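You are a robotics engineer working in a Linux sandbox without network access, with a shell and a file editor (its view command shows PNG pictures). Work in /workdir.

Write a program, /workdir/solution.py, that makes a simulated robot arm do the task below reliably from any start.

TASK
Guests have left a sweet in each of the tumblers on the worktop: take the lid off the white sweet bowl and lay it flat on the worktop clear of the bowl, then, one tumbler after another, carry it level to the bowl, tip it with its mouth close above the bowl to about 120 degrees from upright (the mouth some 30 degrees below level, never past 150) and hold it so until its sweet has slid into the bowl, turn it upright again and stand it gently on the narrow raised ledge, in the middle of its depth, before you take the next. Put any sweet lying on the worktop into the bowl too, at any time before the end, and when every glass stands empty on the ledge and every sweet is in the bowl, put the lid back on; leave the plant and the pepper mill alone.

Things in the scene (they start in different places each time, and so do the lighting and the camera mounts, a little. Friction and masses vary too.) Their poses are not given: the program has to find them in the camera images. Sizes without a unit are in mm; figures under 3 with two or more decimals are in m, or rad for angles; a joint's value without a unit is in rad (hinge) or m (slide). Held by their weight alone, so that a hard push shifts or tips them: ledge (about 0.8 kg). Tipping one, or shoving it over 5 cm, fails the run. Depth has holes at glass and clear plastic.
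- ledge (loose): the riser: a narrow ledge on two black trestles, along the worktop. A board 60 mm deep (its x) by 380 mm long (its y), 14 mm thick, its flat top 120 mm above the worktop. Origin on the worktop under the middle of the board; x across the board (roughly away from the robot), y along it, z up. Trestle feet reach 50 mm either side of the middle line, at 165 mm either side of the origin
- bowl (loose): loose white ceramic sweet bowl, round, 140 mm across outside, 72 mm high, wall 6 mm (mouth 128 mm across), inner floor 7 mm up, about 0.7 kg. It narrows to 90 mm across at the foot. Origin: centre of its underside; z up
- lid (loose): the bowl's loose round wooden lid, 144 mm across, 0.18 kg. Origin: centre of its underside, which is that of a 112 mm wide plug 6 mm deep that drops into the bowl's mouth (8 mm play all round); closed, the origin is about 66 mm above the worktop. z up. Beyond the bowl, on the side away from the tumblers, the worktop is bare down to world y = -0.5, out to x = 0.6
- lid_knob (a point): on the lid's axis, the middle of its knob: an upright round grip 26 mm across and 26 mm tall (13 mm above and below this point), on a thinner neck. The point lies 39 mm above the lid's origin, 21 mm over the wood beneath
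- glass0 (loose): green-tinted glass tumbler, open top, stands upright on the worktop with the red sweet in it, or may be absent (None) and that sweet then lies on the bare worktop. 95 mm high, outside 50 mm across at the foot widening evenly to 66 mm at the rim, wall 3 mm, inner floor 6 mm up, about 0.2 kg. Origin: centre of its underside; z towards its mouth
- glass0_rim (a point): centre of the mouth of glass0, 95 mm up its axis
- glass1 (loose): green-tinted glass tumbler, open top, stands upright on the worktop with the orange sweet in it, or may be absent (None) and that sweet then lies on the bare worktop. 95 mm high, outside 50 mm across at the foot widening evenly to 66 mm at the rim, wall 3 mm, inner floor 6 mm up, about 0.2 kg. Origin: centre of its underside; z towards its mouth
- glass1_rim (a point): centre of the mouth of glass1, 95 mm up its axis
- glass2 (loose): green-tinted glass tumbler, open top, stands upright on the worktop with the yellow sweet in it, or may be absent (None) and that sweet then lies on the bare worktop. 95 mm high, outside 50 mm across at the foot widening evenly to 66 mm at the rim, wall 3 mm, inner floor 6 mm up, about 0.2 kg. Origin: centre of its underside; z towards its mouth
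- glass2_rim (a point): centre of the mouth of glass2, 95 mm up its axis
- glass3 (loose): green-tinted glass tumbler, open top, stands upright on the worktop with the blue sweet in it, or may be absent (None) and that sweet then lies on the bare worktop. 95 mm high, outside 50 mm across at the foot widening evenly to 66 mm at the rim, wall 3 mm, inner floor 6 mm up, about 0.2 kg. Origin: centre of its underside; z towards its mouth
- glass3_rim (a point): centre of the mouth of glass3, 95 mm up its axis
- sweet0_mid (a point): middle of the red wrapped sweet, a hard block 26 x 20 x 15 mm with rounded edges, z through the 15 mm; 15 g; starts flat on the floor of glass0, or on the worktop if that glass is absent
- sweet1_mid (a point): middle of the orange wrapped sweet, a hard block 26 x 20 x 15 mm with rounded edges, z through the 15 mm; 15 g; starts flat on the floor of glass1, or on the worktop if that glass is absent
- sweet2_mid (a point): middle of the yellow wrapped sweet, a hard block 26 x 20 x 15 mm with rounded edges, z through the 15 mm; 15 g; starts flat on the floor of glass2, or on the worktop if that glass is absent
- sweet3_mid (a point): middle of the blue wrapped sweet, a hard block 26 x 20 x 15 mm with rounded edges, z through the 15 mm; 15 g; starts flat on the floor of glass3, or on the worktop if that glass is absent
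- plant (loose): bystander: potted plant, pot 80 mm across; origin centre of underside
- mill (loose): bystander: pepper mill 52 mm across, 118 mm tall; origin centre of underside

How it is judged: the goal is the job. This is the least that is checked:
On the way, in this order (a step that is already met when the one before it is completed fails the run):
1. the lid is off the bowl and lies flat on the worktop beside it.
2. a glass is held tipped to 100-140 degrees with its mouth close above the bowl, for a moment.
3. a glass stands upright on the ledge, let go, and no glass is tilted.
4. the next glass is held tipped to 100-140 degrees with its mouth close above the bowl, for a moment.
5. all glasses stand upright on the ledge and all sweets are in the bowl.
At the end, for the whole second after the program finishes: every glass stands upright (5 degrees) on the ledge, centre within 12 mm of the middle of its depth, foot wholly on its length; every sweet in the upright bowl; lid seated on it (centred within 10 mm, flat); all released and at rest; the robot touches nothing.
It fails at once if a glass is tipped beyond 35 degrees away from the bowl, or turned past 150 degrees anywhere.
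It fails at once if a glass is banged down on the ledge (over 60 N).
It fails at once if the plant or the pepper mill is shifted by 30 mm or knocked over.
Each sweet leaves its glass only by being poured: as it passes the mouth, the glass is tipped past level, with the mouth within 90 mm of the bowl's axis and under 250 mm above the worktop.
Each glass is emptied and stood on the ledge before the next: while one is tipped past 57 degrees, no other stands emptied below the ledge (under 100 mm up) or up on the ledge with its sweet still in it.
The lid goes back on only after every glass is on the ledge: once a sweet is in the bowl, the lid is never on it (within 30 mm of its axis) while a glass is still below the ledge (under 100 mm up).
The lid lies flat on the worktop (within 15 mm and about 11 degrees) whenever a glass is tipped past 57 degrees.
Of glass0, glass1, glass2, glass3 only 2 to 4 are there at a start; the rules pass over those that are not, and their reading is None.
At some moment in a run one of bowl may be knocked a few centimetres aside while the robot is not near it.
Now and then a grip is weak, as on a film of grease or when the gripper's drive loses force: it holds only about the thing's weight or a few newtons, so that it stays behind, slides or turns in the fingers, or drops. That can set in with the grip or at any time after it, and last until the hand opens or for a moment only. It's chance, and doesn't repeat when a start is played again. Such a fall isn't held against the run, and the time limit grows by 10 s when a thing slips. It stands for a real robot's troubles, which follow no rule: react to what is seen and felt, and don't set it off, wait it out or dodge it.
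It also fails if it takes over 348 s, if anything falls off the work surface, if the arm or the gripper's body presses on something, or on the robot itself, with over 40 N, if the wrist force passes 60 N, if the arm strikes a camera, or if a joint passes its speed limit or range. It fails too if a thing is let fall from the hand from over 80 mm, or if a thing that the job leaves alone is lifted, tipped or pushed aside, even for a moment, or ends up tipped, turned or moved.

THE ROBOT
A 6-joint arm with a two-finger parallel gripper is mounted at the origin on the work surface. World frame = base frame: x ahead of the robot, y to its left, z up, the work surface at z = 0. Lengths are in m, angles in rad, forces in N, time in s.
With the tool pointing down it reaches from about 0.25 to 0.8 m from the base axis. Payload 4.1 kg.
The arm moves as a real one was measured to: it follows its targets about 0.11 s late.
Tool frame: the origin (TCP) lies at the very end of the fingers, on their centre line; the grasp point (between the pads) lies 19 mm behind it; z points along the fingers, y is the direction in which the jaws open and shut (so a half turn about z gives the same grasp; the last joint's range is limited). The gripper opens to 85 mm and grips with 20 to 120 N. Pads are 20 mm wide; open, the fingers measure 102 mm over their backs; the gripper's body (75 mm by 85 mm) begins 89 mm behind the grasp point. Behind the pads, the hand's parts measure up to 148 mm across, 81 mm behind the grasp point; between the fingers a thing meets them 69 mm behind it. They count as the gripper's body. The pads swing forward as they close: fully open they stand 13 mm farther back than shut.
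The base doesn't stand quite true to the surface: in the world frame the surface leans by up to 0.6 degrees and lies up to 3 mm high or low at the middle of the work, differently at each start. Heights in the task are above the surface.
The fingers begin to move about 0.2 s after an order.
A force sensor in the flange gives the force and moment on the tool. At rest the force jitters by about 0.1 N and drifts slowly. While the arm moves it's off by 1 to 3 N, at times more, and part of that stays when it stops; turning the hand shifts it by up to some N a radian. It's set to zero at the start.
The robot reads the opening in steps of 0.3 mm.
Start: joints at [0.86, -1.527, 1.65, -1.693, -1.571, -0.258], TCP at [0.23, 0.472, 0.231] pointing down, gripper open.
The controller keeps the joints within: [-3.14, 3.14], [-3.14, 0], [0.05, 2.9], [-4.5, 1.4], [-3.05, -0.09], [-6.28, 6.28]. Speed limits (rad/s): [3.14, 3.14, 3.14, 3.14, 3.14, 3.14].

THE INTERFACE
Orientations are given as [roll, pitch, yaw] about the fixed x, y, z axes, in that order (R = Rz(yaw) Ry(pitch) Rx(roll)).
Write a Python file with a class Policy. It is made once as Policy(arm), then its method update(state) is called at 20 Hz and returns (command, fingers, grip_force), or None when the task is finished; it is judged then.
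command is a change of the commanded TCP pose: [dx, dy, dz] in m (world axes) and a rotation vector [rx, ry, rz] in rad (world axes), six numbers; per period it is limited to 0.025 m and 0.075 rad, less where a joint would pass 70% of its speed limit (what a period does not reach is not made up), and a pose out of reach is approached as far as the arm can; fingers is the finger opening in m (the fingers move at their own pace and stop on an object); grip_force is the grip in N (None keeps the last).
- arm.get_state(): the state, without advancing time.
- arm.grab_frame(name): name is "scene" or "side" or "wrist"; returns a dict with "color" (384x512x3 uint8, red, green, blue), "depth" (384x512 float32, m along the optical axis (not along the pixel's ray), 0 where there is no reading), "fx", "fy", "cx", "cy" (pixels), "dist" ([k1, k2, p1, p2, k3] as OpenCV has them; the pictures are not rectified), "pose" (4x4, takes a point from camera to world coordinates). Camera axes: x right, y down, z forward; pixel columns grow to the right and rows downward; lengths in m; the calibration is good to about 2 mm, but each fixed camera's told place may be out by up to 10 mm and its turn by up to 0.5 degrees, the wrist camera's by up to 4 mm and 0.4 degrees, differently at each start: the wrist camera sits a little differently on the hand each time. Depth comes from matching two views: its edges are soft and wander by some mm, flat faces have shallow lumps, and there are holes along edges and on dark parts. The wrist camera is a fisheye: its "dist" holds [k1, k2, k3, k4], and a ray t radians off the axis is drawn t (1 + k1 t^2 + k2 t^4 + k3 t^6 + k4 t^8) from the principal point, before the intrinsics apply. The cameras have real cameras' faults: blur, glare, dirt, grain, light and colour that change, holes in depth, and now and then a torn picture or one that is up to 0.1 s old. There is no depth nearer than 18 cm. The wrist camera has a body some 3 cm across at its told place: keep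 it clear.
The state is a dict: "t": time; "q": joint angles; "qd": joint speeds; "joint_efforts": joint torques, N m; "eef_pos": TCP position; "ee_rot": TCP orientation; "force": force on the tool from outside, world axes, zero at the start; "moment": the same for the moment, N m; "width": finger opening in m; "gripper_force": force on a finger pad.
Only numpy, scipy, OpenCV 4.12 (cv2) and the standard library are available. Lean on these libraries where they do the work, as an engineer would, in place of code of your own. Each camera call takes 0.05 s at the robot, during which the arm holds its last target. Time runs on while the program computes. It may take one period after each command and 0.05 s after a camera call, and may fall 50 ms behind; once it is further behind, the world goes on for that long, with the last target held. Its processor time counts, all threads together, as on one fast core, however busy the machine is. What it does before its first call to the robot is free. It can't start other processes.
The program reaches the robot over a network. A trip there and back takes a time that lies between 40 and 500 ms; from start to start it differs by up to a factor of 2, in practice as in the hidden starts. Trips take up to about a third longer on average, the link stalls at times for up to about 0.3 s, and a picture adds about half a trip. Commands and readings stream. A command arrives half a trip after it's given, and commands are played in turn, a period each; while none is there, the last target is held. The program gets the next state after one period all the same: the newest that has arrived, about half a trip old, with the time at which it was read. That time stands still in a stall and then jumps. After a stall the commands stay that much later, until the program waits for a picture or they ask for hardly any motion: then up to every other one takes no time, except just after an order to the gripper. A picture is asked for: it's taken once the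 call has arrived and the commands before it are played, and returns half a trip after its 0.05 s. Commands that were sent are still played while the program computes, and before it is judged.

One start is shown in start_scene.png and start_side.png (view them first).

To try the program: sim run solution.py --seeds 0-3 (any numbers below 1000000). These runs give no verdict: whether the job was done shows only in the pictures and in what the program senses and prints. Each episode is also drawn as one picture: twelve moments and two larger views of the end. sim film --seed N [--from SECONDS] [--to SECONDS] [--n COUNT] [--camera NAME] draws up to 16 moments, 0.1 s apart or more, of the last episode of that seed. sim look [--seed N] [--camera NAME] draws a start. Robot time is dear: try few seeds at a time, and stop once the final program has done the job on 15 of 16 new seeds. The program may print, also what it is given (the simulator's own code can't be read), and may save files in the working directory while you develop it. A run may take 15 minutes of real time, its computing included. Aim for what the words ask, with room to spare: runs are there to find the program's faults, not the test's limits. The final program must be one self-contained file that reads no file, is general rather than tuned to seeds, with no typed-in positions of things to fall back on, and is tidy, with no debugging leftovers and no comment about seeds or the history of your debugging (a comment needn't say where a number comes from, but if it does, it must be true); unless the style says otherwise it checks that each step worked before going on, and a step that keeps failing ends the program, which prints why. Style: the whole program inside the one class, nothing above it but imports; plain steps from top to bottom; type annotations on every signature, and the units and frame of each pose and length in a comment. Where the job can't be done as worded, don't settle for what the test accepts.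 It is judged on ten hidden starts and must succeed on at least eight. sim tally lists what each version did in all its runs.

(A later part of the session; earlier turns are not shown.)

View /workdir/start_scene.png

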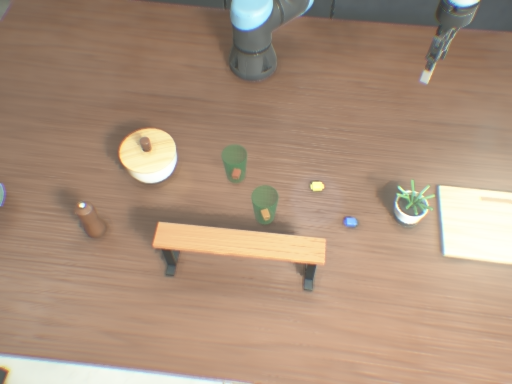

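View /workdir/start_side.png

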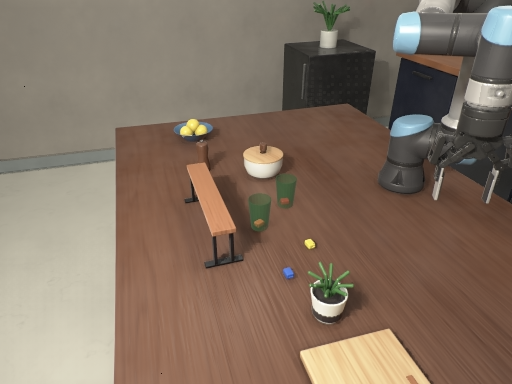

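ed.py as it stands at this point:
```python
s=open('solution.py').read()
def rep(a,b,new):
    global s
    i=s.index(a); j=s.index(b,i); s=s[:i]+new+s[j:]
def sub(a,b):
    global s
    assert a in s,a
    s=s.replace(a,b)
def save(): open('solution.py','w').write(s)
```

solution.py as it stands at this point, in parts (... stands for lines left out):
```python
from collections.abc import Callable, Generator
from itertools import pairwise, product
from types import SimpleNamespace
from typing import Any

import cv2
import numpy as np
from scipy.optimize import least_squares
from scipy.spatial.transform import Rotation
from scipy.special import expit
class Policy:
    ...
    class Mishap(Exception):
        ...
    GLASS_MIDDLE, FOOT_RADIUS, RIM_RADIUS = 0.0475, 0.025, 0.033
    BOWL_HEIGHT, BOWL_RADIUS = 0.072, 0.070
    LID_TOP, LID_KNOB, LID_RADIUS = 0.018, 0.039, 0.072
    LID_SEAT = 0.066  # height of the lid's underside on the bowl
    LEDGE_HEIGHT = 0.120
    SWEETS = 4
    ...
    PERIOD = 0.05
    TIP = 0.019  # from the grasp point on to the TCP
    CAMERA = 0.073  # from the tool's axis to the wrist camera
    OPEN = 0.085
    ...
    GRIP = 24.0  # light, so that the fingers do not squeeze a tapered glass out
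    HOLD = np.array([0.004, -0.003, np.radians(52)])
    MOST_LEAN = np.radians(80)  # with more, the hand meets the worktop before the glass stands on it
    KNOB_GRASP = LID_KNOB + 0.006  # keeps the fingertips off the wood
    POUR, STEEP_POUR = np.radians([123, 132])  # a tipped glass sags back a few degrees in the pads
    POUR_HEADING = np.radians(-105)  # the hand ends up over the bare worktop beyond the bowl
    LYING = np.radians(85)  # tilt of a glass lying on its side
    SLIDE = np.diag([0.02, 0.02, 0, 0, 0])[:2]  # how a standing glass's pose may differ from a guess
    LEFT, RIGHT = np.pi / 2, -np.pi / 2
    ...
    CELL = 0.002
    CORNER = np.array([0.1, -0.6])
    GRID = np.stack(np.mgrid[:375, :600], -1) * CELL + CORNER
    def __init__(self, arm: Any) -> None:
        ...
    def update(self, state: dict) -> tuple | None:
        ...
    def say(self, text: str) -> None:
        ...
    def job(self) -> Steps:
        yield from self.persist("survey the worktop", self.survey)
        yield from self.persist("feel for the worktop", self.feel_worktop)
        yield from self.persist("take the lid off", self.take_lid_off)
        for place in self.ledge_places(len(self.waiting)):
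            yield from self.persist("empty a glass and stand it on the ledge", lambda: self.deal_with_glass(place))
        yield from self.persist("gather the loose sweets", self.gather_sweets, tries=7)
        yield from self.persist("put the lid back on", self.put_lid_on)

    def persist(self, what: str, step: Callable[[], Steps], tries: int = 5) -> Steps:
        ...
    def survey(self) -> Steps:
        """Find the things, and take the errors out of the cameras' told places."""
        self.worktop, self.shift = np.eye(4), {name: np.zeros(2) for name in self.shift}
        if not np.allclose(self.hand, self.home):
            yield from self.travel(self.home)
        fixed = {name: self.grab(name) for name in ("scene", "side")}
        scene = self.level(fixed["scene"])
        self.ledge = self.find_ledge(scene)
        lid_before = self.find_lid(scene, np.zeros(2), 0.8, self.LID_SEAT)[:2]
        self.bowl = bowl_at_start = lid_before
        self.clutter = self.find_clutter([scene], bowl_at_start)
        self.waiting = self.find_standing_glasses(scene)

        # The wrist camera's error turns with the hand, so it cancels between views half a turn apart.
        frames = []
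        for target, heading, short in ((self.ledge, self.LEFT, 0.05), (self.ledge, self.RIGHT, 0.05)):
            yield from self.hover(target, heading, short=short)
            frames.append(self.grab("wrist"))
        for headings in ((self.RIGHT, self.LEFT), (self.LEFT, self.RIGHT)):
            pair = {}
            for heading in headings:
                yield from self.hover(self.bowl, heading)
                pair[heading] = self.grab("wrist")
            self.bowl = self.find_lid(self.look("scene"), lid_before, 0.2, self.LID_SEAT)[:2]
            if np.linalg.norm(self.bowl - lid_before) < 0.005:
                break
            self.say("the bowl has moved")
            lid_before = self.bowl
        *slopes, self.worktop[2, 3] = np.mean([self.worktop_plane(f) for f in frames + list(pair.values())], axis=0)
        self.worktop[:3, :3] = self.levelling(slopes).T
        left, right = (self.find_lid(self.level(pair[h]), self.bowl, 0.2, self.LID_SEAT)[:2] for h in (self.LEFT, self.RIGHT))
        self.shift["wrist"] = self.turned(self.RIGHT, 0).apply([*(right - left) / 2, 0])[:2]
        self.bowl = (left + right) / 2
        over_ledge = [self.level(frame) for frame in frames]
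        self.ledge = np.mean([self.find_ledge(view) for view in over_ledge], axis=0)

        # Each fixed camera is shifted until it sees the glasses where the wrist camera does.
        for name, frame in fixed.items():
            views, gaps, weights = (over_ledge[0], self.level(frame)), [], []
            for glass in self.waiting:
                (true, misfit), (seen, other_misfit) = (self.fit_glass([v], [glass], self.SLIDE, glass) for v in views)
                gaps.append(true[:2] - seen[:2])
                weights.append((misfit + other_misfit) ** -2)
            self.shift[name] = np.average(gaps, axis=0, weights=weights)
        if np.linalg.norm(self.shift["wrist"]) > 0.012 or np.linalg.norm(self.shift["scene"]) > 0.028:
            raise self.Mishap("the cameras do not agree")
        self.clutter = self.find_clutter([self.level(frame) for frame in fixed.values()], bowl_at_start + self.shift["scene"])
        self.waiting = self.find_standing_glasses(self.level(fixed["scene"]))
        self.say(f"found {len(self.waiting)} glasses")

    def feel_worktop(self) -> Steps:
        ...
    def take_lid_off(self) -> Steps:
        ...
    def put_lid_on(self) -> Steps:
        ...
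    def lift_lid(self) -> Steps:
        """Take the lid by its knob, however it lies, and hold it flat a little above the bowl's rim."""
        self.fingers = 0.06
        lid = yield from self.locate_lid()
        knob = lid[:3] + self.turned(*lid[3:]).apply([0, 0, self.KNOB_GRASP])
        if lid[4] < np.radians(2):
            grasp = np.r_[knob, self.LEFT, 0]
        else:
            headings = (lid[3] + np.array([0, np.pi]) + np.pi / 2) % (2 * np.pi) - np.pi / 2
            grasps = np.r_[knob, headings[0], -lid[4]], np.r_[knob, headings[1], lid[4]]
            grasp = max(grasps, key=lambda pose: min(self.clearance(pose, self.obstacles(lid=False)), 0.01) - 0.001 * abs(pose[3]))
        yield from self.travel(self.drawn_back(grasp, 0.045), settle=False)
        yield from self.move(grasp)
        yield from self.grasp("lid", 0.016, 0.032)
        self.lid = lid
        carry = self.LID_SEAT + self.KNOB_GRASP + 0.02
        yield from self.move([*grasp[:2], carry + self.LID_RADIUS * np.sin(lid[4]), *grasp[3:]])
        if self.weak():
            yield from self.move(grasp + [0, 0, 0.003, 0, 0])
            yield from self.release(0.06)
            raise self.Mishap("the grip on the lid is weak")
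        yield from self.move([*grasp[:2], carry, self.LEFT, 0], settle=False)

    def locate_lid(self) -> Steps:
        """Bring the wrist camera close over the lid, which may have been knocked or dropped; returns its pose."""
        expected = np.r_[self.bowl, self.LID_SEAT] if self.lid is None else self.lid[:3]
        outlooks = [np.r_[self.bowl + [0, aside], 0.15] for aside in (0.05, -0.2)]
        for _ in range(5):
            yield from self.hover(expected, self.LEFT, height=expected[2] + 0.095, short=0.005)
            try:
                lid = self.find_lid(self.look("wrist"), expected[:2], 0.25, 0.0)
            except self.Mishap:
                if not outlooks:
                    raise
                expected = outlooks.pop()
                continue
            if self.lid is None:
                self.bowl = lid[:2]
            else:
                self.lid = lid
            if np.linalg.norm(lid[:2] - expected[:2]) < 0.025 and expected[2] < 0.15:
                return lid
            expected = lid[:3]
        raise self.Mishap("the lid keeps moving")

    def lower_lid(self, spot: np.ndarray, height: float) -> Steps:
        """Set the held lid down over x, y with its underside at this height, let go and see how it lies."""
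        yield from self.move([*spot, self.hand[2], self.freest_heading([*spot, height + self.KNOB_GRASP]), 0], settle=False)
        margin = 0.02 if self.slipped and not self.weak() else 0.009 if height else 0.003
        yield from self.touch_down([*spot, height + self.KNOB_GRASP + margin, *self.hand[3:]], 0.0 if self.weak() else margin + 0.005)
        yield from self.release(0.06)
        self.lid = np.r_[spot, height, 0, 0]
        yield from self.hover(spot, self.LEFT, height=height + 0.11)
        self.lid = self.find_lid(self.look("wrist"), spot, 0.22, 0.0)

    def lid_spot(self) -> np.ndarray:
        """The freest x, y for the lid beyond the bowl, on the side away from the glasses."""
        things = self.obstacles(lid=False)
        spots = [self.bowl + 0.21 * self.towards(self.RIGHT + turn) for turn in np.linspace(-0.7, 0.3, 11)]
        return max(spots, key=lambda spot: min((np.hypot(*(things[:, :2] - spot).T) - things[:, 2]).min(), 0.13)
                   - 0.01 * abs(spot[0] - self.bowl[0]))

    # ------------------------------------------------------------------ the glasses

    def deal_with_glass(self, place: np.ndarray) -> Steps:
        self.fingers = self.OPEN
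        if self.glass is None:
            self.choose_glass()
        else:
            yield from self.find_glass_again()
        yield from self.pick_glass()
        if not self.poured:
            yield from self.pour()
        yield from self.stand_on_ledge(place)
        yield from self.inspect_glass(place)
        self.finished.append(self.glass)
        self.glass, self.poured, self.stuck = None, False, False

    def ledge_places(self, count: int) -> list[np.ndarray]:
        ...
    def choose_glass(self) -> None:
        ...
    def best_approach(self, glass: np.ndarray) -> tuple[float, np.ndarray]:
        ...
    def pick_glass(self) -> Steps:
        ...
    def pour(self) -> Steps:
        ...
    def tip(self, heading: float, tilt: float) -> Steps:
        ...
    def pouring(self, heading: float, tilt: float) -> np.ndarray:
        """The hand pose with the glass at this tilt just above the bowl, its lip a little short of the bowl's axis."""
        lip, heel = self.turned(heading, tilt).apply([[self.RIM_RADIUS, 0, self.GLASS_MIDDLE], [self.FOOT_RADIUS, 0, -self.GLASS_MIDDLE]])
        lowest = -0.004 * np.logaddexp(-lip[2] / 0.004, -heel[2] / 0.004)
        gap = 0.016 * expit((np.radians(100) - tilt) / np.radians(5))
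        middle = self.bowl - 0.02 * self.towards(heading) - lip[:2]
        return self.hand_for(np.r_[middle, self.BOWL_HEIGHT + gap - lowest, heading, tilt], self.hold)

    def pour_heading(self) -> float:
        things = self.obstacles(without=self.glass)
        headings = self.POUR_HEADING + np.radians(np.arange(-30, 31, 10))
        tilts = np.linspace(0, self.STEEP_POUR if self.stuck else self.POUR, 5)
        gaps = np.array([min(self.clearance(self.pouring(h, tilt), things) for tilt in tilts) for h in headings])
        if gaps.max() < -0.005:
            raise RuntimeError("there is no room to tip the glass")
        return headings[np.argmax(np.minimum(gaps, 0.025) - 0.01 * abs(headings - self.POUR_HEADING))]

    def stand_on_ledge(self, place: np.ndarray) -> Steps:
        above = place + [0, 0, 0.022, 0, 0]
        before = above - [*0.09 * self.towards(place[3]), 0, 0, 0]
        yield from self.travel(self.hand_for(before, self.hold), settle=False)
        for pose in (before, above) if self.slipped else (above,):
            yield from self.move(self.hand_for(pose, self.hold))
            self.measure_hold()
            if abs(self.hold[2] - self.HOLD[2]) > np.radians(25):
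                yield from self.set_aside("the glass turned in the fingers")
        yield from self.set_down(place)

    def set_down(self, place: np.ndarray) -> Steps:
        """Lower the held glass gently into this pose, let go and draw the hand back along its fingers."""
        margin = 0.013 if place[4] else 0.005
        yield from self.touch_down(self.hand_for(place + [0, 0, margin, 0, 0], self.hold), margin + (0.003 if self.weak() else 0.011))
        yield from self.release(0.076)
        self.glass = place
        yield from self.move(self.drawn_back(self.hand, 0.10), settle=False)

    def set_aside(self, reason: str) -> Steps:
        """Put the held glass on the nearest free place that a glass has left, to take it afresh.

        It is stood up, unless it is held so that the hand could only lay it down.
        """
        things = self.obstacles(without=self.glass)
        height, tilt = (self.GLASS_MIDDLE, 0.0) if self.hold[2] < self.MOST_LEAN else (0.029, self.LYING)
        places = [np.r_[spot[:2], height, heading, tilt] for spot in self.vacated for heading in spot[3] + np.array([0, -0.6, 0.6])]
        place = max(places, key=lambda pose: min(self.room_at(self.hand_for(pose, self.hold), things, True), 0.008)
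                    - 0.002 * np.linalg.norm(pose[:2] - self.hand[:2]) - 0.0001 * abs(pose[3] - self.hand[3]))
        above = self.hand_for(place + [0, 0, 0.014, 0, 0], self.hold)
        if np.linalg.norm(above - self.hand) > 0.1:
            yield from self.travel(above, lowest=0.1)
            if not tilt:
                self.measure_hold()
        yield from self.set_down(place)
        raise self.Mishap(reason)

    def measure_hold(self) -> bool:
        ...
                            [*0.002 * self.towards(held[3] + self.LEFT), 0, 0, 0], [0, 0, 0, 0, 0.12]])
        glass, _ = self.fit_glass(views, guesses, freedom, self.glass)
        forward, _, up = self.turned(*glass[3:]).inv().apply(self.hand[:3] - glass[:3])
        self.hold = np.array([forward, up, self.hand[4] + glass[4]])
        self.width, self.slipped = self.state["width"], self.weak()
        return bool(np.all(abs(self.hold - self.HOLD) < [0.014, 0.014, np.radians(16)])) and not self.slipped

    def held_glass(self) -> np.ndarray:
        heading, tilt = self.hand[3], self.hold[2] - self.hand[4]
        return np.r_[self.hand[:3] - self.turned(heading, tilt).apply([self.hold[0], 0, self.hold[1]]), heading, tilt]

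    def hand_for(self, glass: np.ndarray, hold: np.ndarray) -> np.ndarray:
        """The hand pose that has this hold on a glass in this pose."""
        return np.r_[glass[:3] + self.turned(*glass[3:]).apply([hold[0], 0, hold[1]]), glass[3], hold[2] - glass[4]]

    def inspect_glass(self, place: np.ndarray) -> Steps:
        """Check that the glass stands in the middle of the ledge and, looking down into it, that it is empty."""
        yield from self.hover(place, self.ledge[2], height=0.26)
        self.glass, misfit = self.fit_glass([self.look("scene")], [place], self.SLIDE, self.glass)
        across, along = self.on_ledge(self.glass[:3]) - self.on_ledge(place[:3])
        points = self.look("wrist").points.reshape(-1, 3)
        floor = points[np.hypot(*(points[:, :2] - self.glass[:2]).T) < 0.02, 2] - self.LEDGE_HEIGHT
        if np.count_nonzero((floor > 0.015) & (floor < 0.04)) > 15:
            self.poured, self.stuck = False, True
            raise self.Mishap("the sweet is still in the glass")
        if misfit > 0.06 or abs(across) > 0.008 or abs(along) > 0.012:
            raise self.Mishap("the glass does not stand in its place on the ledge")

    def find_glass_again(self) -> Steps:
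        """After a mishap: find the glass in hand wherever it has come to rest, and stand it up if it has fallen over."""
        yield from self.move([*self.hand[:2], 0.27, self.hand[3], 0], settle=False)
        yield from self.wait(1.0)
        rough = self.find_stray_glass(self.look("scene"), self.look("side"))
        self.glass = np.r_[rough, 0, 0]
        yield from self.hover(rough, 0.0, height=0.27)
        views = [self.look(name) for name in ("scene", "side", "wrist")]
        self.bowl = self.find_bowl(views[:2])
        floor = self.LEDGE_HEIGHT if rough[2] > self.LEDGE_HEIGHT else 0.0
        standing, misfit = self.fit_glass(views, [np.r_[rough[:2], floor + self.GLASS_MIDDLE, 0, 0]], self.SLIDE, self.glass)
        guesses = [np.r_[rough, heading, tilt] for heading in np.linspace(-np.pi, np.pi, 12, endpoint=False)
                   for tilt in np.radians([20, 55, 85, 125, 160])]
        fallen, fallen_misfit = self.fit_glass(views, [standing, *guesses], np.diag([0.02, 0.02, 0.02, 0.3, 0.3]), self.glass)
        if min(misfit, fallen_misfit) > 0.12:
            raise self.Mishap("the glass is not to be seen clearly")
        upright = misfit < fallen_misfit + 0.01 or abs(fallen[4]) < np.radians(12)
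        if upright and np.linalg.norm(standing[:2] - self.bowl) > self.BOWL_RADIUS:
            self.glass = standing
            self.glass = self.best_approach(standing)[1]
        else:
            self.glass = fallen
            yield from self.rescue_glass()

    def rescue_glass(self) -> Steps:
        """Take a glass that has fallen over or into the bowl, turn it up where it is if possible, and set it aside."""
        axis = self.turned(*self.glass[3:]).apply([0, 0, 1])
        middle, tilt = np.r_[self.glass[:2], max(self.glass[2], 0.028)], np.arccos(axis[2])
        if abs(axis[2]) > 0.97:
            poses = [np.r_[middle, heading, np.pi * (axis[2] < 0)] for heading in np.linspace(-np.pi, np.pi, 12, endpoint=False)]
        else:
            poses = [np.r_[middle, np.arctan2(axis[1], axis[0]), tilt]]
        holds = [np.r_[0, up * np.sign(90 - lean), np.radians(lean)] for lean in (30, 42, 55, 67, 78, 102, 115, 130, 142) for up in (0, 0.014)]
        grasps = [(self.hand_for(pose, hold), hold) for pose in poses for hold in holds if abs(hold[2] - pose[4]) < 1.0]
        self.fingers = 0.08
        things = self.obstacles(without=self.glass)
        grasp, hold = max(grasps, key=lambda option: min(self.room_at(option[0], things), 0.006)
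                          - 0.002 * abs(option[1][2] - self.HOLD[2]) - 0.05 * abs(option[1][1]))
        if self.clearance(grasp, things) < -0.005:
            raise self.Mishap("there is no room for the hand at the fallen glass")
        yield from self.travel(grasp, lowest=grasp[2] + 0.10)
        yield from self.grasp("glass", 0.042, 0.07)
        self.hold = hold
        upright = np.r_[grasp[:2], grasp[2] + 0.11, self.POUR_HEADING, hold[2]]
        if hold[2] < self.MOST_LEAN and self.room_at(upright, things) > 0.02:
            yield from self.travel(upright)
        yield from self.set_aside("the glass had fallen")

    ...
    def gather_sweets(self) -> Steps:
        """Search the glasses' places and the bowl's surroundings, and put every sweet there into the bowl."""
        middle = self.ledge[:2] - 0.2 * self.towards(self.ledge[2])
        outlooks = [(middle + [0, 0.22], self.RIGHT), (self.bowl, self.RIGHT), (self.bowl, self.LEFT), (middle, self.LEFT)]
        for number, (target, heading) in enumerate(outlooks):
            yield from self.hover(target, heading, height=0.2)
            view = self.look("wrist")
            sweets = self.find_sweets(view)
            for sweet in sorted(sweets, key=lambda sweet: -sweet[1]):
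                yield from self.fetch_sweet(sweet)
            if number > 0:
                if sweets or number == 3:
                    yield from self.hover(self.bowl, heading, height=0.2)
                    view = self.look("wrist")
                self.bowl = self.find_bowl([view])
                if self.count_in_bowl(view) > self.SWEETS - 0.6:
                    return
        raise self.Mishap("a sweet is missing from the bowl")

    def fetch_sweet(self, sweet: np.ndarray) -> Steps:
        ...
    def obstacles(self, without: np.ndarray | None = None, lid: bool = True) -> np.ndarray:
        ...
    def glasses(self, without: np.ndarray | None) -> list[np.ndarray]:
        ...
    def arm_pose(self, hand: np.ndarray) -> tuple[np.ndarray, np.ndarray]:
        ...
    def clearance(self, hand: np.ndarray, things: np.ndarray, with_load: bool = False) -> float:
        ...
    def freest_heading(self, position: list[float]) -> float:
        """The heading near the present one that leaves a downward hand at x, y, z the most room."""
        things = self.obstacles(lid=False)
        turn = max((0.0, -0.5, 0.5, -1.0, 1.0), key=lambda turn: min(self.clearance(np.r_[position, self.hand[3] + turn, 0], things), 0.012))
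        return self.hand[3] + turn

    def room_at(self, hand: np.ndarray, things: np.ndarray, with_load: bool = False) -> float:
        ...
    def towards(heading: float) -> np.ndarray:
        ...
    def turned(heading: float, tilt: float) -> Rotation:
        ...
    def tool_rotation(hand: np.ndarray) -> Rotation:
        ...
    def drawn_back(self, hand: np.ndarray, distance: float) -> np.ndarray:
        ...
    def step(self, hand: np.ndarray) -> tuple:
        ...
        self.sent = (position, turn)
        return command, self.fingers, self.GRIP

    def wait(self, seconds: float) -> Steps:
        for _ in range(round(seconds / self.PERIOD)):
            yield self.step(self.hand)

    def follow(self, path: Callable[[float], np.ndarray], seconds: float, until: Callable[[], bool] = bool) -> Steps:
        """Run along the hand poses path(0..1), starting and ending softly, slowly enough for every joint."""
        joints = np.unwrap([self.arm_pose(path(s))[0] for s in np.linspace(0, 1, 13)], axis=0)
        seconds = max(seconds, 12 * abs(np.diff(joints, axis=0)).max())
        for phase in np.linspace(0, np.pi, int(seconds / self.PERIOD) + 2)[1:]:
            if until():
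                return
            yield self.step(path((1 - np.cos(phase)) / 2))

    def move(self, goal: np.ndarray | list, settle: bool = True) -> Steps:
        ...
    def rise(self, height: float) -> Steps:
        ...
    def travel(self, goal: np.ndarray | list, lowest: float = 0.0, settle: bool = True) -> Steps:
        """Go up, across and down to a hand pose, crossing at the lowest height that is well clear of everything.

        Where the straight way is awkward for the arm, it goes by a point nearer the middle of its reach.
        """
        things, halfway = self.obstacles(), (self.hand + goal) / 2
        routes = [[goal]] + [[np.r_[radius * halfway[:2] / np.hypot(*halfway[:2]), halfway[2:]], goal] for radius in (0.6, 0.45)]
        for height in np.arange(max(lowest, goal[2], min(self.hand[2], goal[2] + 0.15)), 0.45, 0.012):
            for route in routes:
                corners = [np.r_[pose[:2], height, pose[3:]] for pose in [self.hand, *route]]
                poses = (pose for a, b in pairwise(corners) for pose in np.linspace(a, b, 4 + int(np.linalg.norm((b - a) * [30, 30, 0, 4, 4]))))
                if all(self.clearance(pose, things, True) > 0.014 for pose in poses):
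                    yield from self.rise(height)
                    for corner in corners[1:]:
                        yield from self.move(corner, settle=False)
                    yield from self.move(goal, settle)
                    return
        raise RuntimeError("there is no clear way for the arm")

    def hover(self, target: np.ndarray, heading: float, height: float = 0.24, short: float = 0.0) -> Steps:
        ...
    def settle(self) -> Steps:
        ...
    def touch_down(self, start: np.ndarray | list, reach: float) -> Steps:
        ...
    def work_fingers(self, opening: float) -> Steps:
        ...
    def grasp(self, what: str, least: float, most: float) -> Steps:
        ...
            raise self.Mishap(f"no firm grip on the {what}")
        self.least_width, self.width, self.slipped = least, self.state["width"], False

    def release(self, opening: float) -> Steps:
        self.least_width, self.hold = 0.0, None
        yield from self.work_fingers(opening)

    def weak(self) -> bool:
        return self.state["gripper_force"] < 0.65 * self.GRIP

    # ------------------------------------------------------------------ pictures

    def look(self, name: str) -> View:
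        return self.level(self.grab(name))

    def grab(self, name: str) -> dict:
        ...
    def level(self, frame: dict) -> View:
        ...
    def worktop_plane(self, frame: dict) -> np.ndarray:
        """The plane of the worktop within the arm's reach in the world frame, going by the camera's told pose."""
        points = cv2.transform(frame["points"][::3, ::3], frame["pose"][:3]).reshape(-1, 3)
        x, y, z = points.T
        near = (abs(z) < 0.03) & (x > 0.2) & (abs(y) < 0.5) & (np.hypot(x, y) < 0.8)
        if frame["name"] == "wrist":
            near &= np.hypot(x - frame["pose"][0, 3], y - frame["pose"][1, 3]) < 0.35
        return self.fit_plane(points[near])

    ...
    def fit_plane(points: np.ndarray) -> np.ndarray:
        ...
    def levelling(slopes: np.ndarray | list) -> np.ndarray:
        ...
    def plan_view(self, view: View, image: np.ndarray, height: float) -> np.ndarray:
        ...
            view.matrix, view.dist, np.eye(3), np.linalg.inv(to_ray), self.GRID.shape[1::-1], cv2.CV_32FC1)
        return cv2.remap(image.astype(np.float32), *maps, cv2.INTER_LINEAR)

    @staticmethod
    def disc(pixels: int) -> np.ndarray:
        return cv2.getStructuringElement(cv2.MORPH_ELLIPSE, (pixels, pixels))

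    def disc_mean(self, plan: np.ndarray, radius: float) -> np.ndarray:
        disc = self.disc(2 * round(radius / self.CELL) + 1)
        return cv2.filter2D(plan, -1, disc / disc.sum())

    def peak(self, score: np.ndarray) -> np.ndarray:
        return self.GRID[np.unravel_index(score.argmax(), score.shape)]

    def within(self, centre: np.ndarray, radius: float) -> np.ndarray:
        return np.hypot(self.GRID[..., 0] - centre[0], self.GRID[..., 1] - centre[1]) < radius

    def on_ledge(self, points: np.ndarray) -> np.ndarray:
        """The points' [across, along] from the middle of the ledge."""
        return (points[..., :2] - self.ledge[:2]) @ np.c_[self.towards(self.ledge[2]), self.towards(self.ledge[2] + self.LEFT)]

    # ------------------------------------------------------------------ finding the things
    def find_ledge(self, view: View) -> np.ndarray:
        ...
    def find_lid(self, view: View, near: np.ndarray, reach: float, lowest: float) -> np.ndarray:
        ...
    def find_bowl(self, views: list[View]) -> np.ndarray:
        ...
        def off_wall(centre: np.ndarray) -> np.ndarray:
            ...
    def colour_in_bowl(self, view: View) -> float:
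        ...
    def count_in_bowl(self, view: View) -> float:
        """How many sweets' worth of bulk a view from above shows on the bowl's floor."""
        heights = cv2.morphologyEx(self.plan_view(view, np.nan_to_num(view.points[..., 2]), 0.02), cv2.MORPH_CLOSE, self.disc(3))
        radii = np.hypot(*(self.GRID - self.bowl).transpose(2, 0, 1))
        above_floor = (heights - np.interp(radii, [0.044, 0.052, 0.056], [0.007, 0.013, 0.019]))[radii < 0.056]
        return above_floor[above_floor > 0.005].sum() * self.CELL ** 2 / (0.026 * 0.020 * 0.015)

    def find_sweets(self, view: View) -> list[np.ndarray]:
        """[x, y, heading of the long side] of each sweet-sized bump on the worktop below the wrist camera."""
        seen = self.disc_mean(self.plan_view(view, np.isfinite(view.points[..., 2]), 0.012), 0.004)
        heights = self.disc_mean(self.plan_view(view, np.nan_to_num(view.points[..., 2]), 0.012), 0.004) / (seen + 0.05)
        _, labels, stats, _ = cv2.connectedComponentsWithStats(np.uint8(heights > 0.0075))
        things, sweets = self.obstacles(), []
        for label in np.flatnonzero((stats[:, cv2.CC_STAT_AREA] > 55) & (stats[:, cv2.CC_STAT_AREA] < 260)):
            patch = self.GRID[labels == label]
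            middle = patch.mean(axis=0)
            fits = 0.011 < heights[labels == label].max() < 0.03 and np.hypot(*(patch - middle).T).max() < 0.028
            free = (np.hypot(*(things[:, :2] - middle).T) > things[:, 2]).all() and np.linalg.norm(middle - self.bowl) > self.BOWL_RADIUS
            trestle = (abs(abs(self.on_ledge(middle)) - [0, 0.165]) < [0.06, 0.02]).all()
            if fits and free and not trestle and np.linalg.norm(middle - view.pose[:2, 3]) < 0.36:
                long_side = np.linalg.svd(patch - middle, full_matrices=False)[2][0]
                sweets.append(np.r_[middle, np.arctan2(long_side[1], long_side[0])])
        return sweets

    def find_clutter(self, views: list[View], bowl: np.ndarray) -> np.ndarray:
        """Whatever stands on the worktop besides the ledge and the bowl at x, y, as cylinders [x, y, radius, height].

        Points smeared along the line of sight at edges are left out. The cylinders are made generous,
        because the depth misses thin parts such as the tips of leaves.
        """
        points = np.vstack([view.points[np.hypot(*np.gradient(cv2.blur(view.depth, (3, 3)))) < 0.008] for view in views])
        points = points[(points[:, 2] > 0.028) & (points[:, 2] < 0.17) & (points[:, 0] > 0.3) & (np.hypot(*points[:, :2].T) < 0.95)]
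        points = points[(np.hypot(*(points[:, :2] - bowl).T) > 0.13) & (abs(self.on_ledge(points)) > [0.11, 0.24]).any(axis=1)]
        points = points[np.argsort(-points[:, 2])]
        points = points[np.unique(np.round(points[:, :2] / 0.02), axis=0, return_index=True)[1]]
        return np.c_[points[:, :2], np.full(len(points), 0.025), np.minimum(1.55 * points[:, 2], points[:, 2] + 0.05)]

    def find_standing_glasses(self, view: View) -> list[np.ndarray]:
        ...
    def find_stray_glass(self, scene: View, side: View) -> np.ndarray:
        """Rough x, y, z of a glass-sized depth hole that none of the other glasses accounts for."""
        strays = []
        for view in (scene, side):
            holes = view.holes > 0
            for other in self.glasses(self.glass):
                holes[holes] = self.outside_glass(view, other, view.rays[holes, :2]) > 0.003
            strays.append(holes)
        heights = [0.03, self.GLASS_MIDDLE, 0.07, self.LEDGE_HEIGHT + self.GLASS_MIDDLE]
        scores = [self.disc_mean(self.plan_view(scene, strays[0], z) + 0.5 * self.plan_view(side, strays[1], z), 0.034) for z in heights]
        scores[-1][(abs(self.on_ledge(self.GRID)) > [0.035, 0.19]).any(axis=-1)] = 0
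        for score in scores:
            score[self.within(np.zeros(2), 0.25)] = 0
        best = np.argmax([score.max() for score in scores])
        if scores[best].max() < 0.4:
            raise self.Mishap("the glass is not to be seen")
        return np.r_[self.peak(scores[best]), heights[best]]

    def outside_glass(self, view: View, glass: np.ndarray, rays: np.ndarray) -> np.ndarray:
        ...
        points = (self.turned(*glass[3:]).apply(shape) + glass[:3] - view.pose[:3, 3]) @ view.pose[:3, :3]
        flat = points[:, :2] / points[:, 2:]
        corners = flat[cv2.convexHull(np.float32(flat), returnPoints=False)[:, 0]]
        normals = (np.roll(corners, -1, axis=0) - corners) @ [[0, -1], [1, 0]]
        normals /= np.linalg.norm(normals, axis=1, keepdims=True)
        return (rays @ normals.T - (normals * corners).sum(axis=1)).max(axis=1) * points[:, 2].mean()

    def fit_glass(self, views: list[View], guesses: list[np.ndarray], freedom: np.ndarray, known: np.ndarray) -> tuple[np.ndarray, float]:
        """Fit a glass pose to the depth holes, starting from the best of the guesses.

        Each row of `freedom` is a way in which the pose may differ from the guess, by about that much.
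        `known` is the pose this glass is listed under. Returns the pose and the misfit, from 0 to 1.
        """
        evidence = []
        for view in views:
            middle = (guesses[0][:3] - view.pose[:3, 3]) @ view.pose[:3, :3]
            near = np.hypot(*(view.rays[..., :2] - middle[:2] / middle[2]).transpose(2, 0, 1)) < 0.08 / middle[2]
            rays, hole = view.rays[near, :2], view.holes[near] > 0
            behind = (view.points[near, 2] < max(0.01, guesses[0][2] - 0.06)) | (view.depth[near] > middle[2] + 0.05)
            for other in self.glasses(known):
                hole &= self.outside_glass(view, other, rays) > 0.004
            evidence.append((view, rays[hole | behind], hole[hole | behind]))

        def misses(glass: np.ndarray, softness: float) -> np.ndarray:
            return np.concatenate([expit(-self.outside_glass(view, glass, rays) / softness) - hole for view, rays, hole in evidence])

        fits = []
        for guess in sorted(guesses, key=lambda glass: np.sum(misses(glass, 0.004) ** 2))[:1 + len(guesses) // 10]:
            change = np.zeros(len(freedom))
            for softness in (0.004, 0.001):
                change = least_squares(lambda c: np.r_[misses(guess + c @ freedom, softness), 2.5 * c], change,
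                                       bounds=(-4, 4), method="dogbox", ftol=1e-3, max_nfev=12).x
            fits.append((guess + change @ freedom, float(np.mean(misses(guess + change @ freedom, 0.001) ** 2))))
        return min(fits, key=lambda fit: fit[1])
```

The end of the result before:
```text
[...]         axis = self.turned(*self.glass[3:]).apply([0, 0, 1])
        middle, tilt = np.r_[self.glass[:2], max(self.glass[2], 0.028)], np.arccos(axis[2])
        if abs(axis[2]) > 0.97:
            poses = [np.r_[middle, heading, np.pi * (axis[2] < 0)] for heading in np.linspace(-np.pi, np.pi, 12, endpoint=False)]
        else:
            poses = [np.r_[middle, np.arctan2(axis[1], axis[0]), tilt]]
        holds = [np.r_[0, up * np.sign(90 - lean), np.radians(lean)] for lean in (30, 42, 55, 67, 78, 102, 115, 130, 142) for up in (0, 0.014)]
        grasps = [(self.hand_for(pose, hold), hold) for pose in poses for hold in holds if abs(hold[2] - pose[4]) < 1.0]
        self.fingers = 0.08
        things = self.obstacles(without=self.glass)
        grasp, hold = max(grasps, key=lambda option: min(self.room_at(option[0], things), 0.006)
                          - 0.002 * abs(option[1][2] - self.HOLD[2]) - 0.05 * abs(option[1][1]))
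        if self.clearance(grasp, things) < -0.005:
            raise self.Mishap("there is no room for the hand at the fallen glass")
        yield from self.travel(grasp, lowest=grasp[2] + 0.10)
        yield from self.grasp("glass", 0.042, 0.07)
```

```bash
cd /workdir; python3 - <<'E'
from ed import *
rep("        for place in self.ledge_places(len(self.waiting)):",'        yield from self.persist("put the lid back on"','''        places = self.ledge_places(len(self.waiting))
        for place in places:
            yield from self.persist("empty a glass and stand it on the ledge", partial(self.deal_with_glass, place))
        yield from self.persist("gather the loose sweets", self.gather_sweets, tries=7)
        yield from self.check_ledge(places)
''')
sub("from itertools","from functools import partial\nfrom itertools")
sub('''        for target, heading, short in ((self.ledge, self.LEFT, 0.05), (self.ledge, self.RIGHT, 0.05)):
            yield from self.hover(target, heading, short=short)''','''        for heading in (self.LEFT, self.RIGHT):
            yield from self.hover(self.ledge, heading, short=0.05)''')
sub('''        expected = np.r_[self.bowl, self.LID_SEAT] if self.lid is None else self.lid[:3]
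        outlooks = [np.r_[self.bowl + [0, aside], 0.15] for aside in (0.05, -0.2)]
''','''        outlooks = [np.r_[self.bowl + [0, aside], 0.15] for aside in (0.05, -0.17)]  # x, y, z to search from high up
        expected = np.r_[self.bowl, self.LID_SEAT] if self.lid is None else self.lid[:3]
        if self.slipped:
            expected = outlooks.pop()
''')
rep('        self.glass, misfit = self.fit_glass([self.look("scene")], [place]',"        points = self.look(\"wrist\").points",'''        self.glass, in_place = self.find_on_ledge(self.look("scene"), place, self.glass)
''')
sub('''        if misfit > 0.06 or abs(across) > 0.008 or abs(along) > 0.012:
            raise self.Mishap("the glass does not stand in its place on the ledge")
''','''        if not in_place:
            raise self.Mishap("the glass does not stand in its place on the ledge")

    def check_ledge(self, places: list[np.ndarray]) -> Steps:
        """Check that every glass still stands in its place, and put back any that does not."""
        scene = self.look("scene")
        for place, glass in zip(places, list(self.finished)):
            if not self.find_on_ledge(scene, place, glass)[1]:
                self.finished = [other for other in self.finished if other is not glass]
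                self.glass, self.poured = glass, True
                yield from self.persist("put a disturbed glass back", partial(self.deal_with_glass, place))
        self.say(f"all {len(places)} glasses stand on the ledge")

    def find_on_ledge(self, view: View, place: np.ndarray, known: np.ndarray) -> tuple[np.ndarray, bool]:
        """The pose of the glass listed as `known`, and whether it stands close enough to its place."""
        glass, misfit = self.fit_glass([view], [place], self.SLIDE, known)
        across, along = self.on_ledge(glass[:3]) - self.on_ledge(place[:3])
        return glass, misfit < 0.06 and abs(across) < 0.008 and abs(along) < 0.012
''')
sub('''                if self.count_in_bowl(view) > self.SWEETS - 0.6:
''','''                count = self.count_in_bowl(view)
                self.say(f"the bowl holds {count:.1f} sweets' worth")
                if count > self.SWEETS - 0.6:
''')
sub("until: Callable[[], bool] = bool)","until: Callable[[], bool] | None = None)")
sub("            if until():","            if until and until():")
sub('''            grasp = max(grasps, key=lambda pose: min(self.clearance(pose, self.obstacles(lid=False)), 0.01) - 0.001 * abs(pose[3]))
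''','''            things = self.obstacles(lid=False)
            grasp = max(grasps, key=lambda pose: min(self.clearance(pose, things), 0.01) - 0.001 * abs(pose[3]))
''')
rep("        yield from self.move([*spot, self.hand[2], self.freest_heading([*spot, height","        yield from self.release(0.06)\n        self.lid = np.r_[spot",'''        heading = self.freest_heading([*spot, height + self.KNOB_GRASP])
        yield from self.move([*spot, self.hand[2], heading, 0], settle=False)
        margin = 0.009 if height else 0.003  # over the bowl, the plug could meet the rim 6 mm early
        if self.slipped and not self.weak():
            margin = 0.02  # the lid may hang lower in the fingers
        reach = 0.0 if self.weak() else margin + 0.005  # a weak grip gives way before any support is felt
        yield from self.touch_down([*spot, height + self.KNOB_GRASP + margin, heading, 0], reach)
''')
sub('''        lip, heel = self.turned(heading, tilt).apply([[self.RIM_RADIUS, 0, self.GLASS_MIDDLE], [self.FOOT_RADIUS, 0, -self.GLASS_MIDDLE]])
        lowest = -0.004 * np.logaddexp(-lip[2] / 0.004, -heel[2] / 0.004)
        gap = 0.016 * expit((np.radians(100) - tilt) / np.radians(5))
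''','''        lip = self.turned(heading, tilt).apply([self.RIM_RADIUS, 0, self.GLASS_MIDDLE])  # from the glass's middle
        heel = self.turned(heading, tilt).apply([self.FOOT_RADIUS, 0, -self.GLASS_MIDDLE])
        lowest = -0.004 * np.logaddexp(-lip[2] / 0.004, -heel[2] / 0.004)  # a smooth minimum
        gap = 0.016 * expit((np.radians(100) - tilt) / np.radians(5))  # above the rim; closes once only the lip is low
''')
sub('''        yield from self.touch_down(self.hand_for(place + [0, 0, margin, 0, 0], self.hold), margin + (0.003 if self.weak() else 0.011))
''','''        reach = margin + (0.003 if self.weak() else 0.011)
        yield from self.touch_down(self.hand_for(place + [0, 0, margin, 0, 0], self.hold), reach)
''')
sub("for spot in self.vacated for heading in spot[3] + np.array([0, -0.6, 0.6])]","for spot in self.vacated for heading in spot[3] + [0, -0.6, 0.6]]".replace("[0, -0.6, 0.6]","np.r_[0, -0.6, 0.6]"))
sub('''        holds = [np.r_[0, up * np.sign(90 - lean), np.radians(lean)] for lean in (30, 42, 55, 67, 78, 102, 115, 130, 142) for up in (0, 0.014)]
''','''        leans = np.radians([30, 42, 55, 67, 78, 102, 115, 130, 142])
        holds = [np.r_[0, up * np.sign(np.cos(lean)), lean] for lean in leans for up in (0, 0.014)]
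''')
sub('''        turn = max((0.0, -0.5, 0.5, -1.0, 1.0), key=lambda turn: min(self.clearance(np.r_[position, self.hand[3] + turn, 0], things), 0.012))
        return self.hand[3] + turn
''','''        headings = self.hand[3] + np.r_[0, -0.5, 0.5, -1, 1]
        return max(headings, key=lambda heading: min(self.clearance(np.r_[position, heading, 0], things), 0.012))
''')
sub('''                poses = (pose for a, b in pairwise(corners) for pose in np.linspace(a, b, 4 + int(np.linalg.norm((b - a) * [30, 30, 0, 4, 4]))))
                if all(self.clearance(pose, things, True) > 0.014 for pose in poses):''','''                legs = [np.linspace(a, b, 4 + int(np.linalg.norm((b - a) * [30, 30, 0, 4, 4]))) for a, b in pairwise(corners)]
                if all(self.clearance(pose, things, True) > 0.014 for pose in np.vstack(legs)):''')
sub('''        heights = cv2.morphologyEx(self.plan_view(view, np.nan_to_num(view.points[..., 2]), 0.02), cv2.MORPH_CLOSE, self.disc(3))
''','''        heights = self.plan_view(view, np.nan_to_num(view.points[..., 2]), 0.02)
        heights = cv2.morphologyEx(heights, cv2.MORPH_CLOSE, self.disc(3))
''')
sub('''            free = (np.hypot(*(things[:, :2] - middle).T) > things[:, 2]).all() and np.linalg.norm(middle - self.bowl) > self.BOWL_RADIUS
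''','''            free = (np.hypot(*(things[:, :2] - middle).T) > things[:, 2]).all()
            free &= np.linalg.norm(middle - self.bowl) > self.BOWL_RADIUS
''')
sub('''        points = points[(points[:, 2] > 0.028) & (points[:, 2] < 0.17) & (points[:, 0] > 0.3) & (np.hypot(*points[:, :2].T) < 0.95)]
''','''        x, y, z = points.T
        points = points[(z > 0.028) & (z < 0.17) & (x > 0.3) & (np.hypot(x, y) < 0.95)]
''')
sub('''        scores = [self.disc_mean(self.plan_view(scene, strays[0], z) + 0.5 * self.plan_view(side, strays[1], z), 0.034) for z in heights]
''','''        plans = [self.plan_view(scene, strays[0], z) + 0.5 * self.plan_view(side, strays[1], z) for z in heights]
        scores = [self.disc_mean(plan, 0.034) for plan in plans]
''')
sub("freedom: np.ndarray, known: np.ndarray) -> tuple","freedom: np.ndarray,\n                  known: np.ndarray) -> tuple")
sub('''            return np.concatenate([expit(-self.outside_glass(view, glass, rays) / softness) - hole for view, rays, hole in evidence])
''','''            return np.concatenate([expit(-self.outside_glass(view, glass, rays) / softness) - hole
                                   for view, rays, hole in evidence])
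''')
sub('"""After a mishap: find the glass in hand wherever it has come to rest, and stand it up if it has fallen over."""','"""After a mishap: find the present glass wherever it has come to rest, and rescue it if it has fallen."""')
sub('''    def deal_with_glass(self, place: np.ndarray) -> Steps:
''','''    def deal_with_glass(self, place: np.ndarray) -> Steps:
        """Empty one glass and stand it in this pose on the ledge; after a mishap, go on with the same glass."""
''')
sub('''    def pour_heading(self) -> float:
''','''    def pour_heading(self) -> float:
        """The heading to tip the held glass towards that keeps the hand clear all the way."""
''')
sub('''    def stand_on_ledge(self, place: np.ndarray) -> Steps:
''','''    def stand_on_ledge(self, place: np.ndarray) -> Steps:
        """Bring the held glass in from the robot's side, see how it sits in the hand, and stand it in this pose."""
''')
sub('''    def held_glass(self) -> np.ndarray:
''','''    def held_glass(self) -> np.ndarray:
        """The pose of the held glass."""
''')
sub('''    def weak(self) -> bool:
''','''    def weak(self) -> bool:
        """Whether the pads press much less than they were ordered to."""
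''')
sub('''    def peak(self, score: np.ndarray) -> np.ndarray:
''','''    def peak(self, score: np.ndarray) -> np.ndarray:
        """x, y of a plan view's greatest value."""
''')
sub('''    def disc_mean(self, plan: np.ndarray, radius: float) -> np.ndarray:
''','''    def disc_mean(self, plan: np.ndarray, radius: float) -> np.ndarray:
        """A plan view averaged over discs of this radius."""
''')
sub('''    def within(self, centre: np.ndarray, radius: float) -> np.ndarray:
''','''    def within(self, centre: np.ndarray, radius: float) -> np.ndarray:
        """The cells of GRID within this radius of x, y."""
''')
save()
E
awk 'length>130{print FILENAME":"FNR": "length}' solution.py; wc -l solution.py; python3 mock.py 60; sim run solution.py --seeds 100-107 > f1.txt; grep -v "done: survey\|done: feel\|found" f1.txt
```

```text
1067 solution.py
0 2 2 176.25 ['all 2 glasses stand on the ledge']
1 3 3 184.4 ['all 3 glasses stand on the ledge']
2 3 3 186.05 ['all 3 glasses stand on the ledge']
3 4 4 200.45000000000002 ['all 4 glasses stand on the ledge']
4 3 3 182.45000000000002 ['all 3 glasses stand on the ledge']
5 4 4 220.0 ['all 4 glasses stand on the ledge']
6 4 4 198.55 ['all 4 glasses stand on the ledge']
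7 3 3 183.55 ['all 3 glasses stand on the ledge']
8 2 2 160.75 ['all 2 glasses stand on the ledge']
9 4 4 214.75 ['all 4 glasses stand on the ledge']
10 4 4 201.60000000000002 ['all 4 glasses stand on the ledge']
11 4 4 200.35000000000002 ['all 4 glasses stand on the ledge']
12 3 3 182.95000000000002 ['all 3 glasses stand on the ledge']
13 3 3 187.05 ['all 3 glasses stand on the ledge']
14 3 3 209.45000000000002 ['all 3 glasses stand on the ledge']
15 4 4 216.70000000000002 ['all 4 glasses stand on the ledge']
16 4 4 218.20000000000002 ['all 4 glasses stand on the ledge']
17 3 3 187.15 ['all 3 glasses stand on the ledge']
18 2 2 162.85000000000002 ['all 2 glasses stand on the ledge']
19 3 3 196.35000000000002 ['all 3 glasses stand on the ledge']
20 4 4 197.4 ['all 4 glasses stand on the ledge']
21 4 4 213.70000000000002 ['all 4 glasses stand on the ledge']
22 3 3 185.05 ['all 3 glasses stand on the ledge']
23 3 3 200.60000000000002 ['all 3 glasses stand on the ledge']
24 3 3 177.35000000000002 ['all 3 glasses stand on the ledge']
25 3 3 183.45000000000002 ['all 3 glasses stand on the ledge']
26 2 2 162.4 ['all 2 glasses stand on the ledge']
27 3 3 218.70000000000002 ['all 3 glasses stand on the ledge']
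28 3 3 187.15 ['all 3 glasses stand on the ledge']
29 2 2 162.45000000000002 ['all 2 glasses stand on the ledge']
30 4 4 199.3 ['all 4 glasses stand on the ledge']
31 3 3 202.5 ['all 3 glasses stand on the ledge']
32 3 3 206.10000000000002 ['all 3 glasses stand on the ledge']
33 4 4 203.3 ['all 4 glasses stand on the ledge']
34 4 4 224.4 ['all 4 glasses stand on the ledge']
35 2 2 165.60000000000002 ['all 2 glasses stand on the ledge']
36 2 2 185.20000000000002 ['all 2 glasses stand on the ledge']
37 3 3 199.20000000000002 ['all 3 glasses stand on the ledge']
38 3 3 183.4 ['all 3 glasses stand on the ledge']
39 3 3 178.35000000000002 ['all 3 glasses stand on the ledge']
40 2 2 161.70000000000002 ['all 2 glasses stand on the ledge']
41 4 4 219.55 ['all 4 glasses stand on the ledge']
42 2 2 166.20000000000002 ['all 2 glasses stand on the ledge']
43 2 2 181.0 ['all 2 glasses stand on the ledge']
44 2 2 174.75 ['all 2 glasses stand on the ledge']
45 3 3 202.25 ['all 3 glasses stand on the ledge']
46 4 4 215.35000000000002 ['all 4 glasses stand on the ledge']
47 3 3 194.45000000000002 ['all 3 glasses stand on the ledge']
48 3 3 182.15 ['all 3 glasses stand on the ledge']
49 3 3 197.75 ['all 3 glasses stand on the ledge']
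50 4 4 255.4 ['all 4 glasses stand on the ledge']
51 4 4 220.55 ['all 4 glasses stand on the ledge']
52 3 3 189.45000000000002 ['all 3 glasses stand on the ledge']
53 3 3 185.4 ['all 3 glasses stand on the ledge']
54 3 3 183.45000000000002 ['all 3 glasses stand on the ledge']
55 4 4 199.60000000000002 ['all 4 glasses stand on the ledge']
56 4 4 198.85000000000002 ['all 4 glasses stand on the ledge']
57 3 3 186.15 ['all 3 glasses stand on the ledge']
58 3 3 184.75 ['all 3 glasses stand on the ledge']
59 2 2 176.35000000000002 ['all 2 glasses stand on the ledge']
[-1.14 -2.14  1.04 -3.81 -2.62 -3.09] [ 0.85 -0.82  2.6  -0.81 -0.44  3.14] clutter [ 0.77  2.57  9.62 12.54 15.44 15.83 16.13 17.19] T 255.4
seed 100: ran (184.99 s, 0.51 s of it while the program computed)
  peaks (forces smoothed over 0.04 s; joint_speed as a share of its limit): {'wrist_N': 11.59, 'joint_speed': 0.48}
  printed:
      35.9 s  done: take the lid off
      52.2 s  the sweet is in the bowl
      66.6 s  done: empty a glass and stand it on the ledge
      80.8 s  the sweet is in the bowl
      95.3 s  done: empty a glass and stand it on the ledge
     109.1 s  the sweet is in the bowl
     123.9 s  done: empty a glass and stand it on the ledge
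     157.9 s  done: empty a glass and stand it on the ledge
     164.6 s  the bowl holds 3.8 sweets' worth
     164.6 s  done: gather the loose sweets
     164.6 s  all 4 glasses stand on the ledge
     183.4 s  done: put the lid back on
seed 101: ran (158.04 s, 0.33 s of it while the program computed)
  peaks (forces smoothed over 0.04 s; joint_speed as a share of its limit): {'wrist_N': 13.43, 'joint_speed': 0.48}
  printed:
      27.9 s  mishap: the thing in the hand has slipped out
      43.5 s  the bowl has moved
      43.5 s  done: take the lid off
      61.8 s  the sweet is in the bowl
      76.9 s  done: empty a glass and stand it on the ledge
     109.2 s  done: empty a glass and stand it on the ledge
     137.3 s  the bowl holds 4.0 sweets' worth
     137.3 s  done: gather the loose sweets
     137.3 s  all 2 glasses stand on the ledge
     156.4 s  done: put the lid back on
seed 102: ran (194.74 s, 0.53 s of it while the program computed)
  peaks (forces smoothed over 0.04 s; joint_speed as a share of its limit): {'wrist_N': 12.31, 'joint_speed': 0.49}
  printed:
      34.4 s  done: take the lid off
      50.7 s  the sweet is in the bowl
      65.7 s  done: empty a glass and stand it on the ledge
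      65.7 s  the bowl has moved
      96.8 s  done: empty a glass and stand it on the ledge
     110.2 s  the sweet is in the bowl
     125.3 s  done: empty a glass and stand it on the ledge
     158.4 s  done: empty a glass and stand it on the ledge
     165.2 s  the bowl holds 3.9 sweets' worth
     165.2 s  done: gather the loose sweets
     165.2 s  all 4 glasses stand on the ledge
     175.2 s  mishap: the thing in the hand has slipped out
     193.1 s  done: put the lid back on
seed 103: ran (154.62 s, 0.31 s of it while the program computed)
  peaks (forces smoothed over 0.04 s; joint_speed as a share of its limit): {'wrist_N': 19.62, 'joint_speed': 0.48}
  printed:
      35.5 s  the bowl has moved
      35.5 s  done: take the lid off
      54.7 s  the sweet is in the bowl
      70.4 s  done: empty a glass and stand it on the ledge
     103.1 s  done: empty a glass and stand it on the ledge
     131.4 s  the bowl holds 4.0 sweets' worth
     131.4 s  done: gather the loose sweets
     131.4 s  all 2 glasses stand on the ledge
     152.9 s  done: put the lid back on
seed 104: ran (203.08 s, 0.51 s of it while the program computed)
  peaks (forces smoothed over 0.04 s; joint_speed as a share of its limit): {'wrist_N': 16.29, 'joint_speed': 0.49}
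  printed:
      38.0 s  the bowl has moved
      38.0 s  done: take the lid off
      58.1 s  the sweet is in the bowl
      73.7 s  done: empty a glass and stand it on the ledge
     106.8 s  done: empty a glass and stand it on the ledge
     139.6 s  done: empty a glass and stand it on the ledge
     156.6 s  the sweet is in the bowl
     172.9 s  done: empty a glass and stand it on the ledge
     180.1 s  the bowl holds 4.1 sweets' worth
     180.1 s  done: gather the loose sweets
     180.1 s  all 4 glasses stand on the ledge
     201.3 s  done: put the lid back on
seed 105: ran (156.03 s, 0.31 s of it while the program computed)
  peaks (forces smoothed over 0.04 s; joint_speed as a share of its limit): {'wrist_N': 16.71, 'joint_speed': 0.49}
  printed:
      36.7 s  done: take the lid off
      51.7 s  the bowl has moved
      74.7 s  done: empty a glass and stand it on the ledge
      89.5 s  the sweet is in the bowl
     105.5 s  done: empty a glass and stand it on the ledge
     134.6 s  the bowl holds 4.0 sweets' worth
     134.6 s  done: gather the loose sweets
     134.6 s  all 2 glasses stand on the ledge
     154.3 s  done: put the lid back on
seed 106: ran (187.87 s, 0.53 s of it while the program computed)
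  peaks (forces smoothed over 0.04 s; joint_speed as a share of its limit): {'wrist_N': 13.37, 'joint_speed': 0.49}
  printed:
      36.2 s  done: take the lid off
      70.2 s  done: empty a glass and stand it on the ledge
      70.2 s  the bowl has moved
     100.4 s  done: empty a glass and stand it on the ledge
     114.2 s  the sweet is in the bowl
     129.3 s  done: empty a glass and stand it on the ledge
     161.6 s  done: empty a glass and stand it on the ledge
     168.3 s  the bowl holds 4.0 sweets' worth
     168.3 s  done: gather the loose sweets
     168.3 s  all 4 glasses stand on the ledge
     186.3 s  done: put the lid back on
seed 107: ran (166.29 s, 0.42 s of it while the program computed)
  peaks (forces smoothed over 0.04 s; joint_speed as a share of its limit): {'wrist_N': 13.48, 'joint_speed': 0.49}
  printed:
      34.0 s  done: take the lid off
      68.3 s  done: empty a glass and stand it on the ledge
      82.3 s  the sweet is in the bowl
      96.9 s  done: empty a glass and stand it on the ledge
     113.3 s  the sweet is in the bowl
     128.2 s  done: empty a glass and stand it on the ledge
     146.6 s  the bowl holds 3.9 sweets' worth
     146.6 s  done: gather the loose sweets
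     146.6 s  all 3 glasses stand on the ledge
     164.7 s  done: put the lid back on
seed 100 drawn, picture: /workdir/pics/film_45_100.png
seed 101 drawn, picture: /workdir/pics/film_45_101.png
seed 102 drawn, picture: /workdir/pics/film_45_102.png
seed 103 drawn, picture: /workdir/pics/film_45_103.png
seed 104 drawn, picture: /workdir/pics/film_45_104.png
seed 105 drawn, picture: /workdir/pics/film_45_105.png
seed 106 drawn, picture: /workdir/pics/film_45_106.png
seed 107 drawn, picture: /workdir/pics/film_45_107.png
8 run
```

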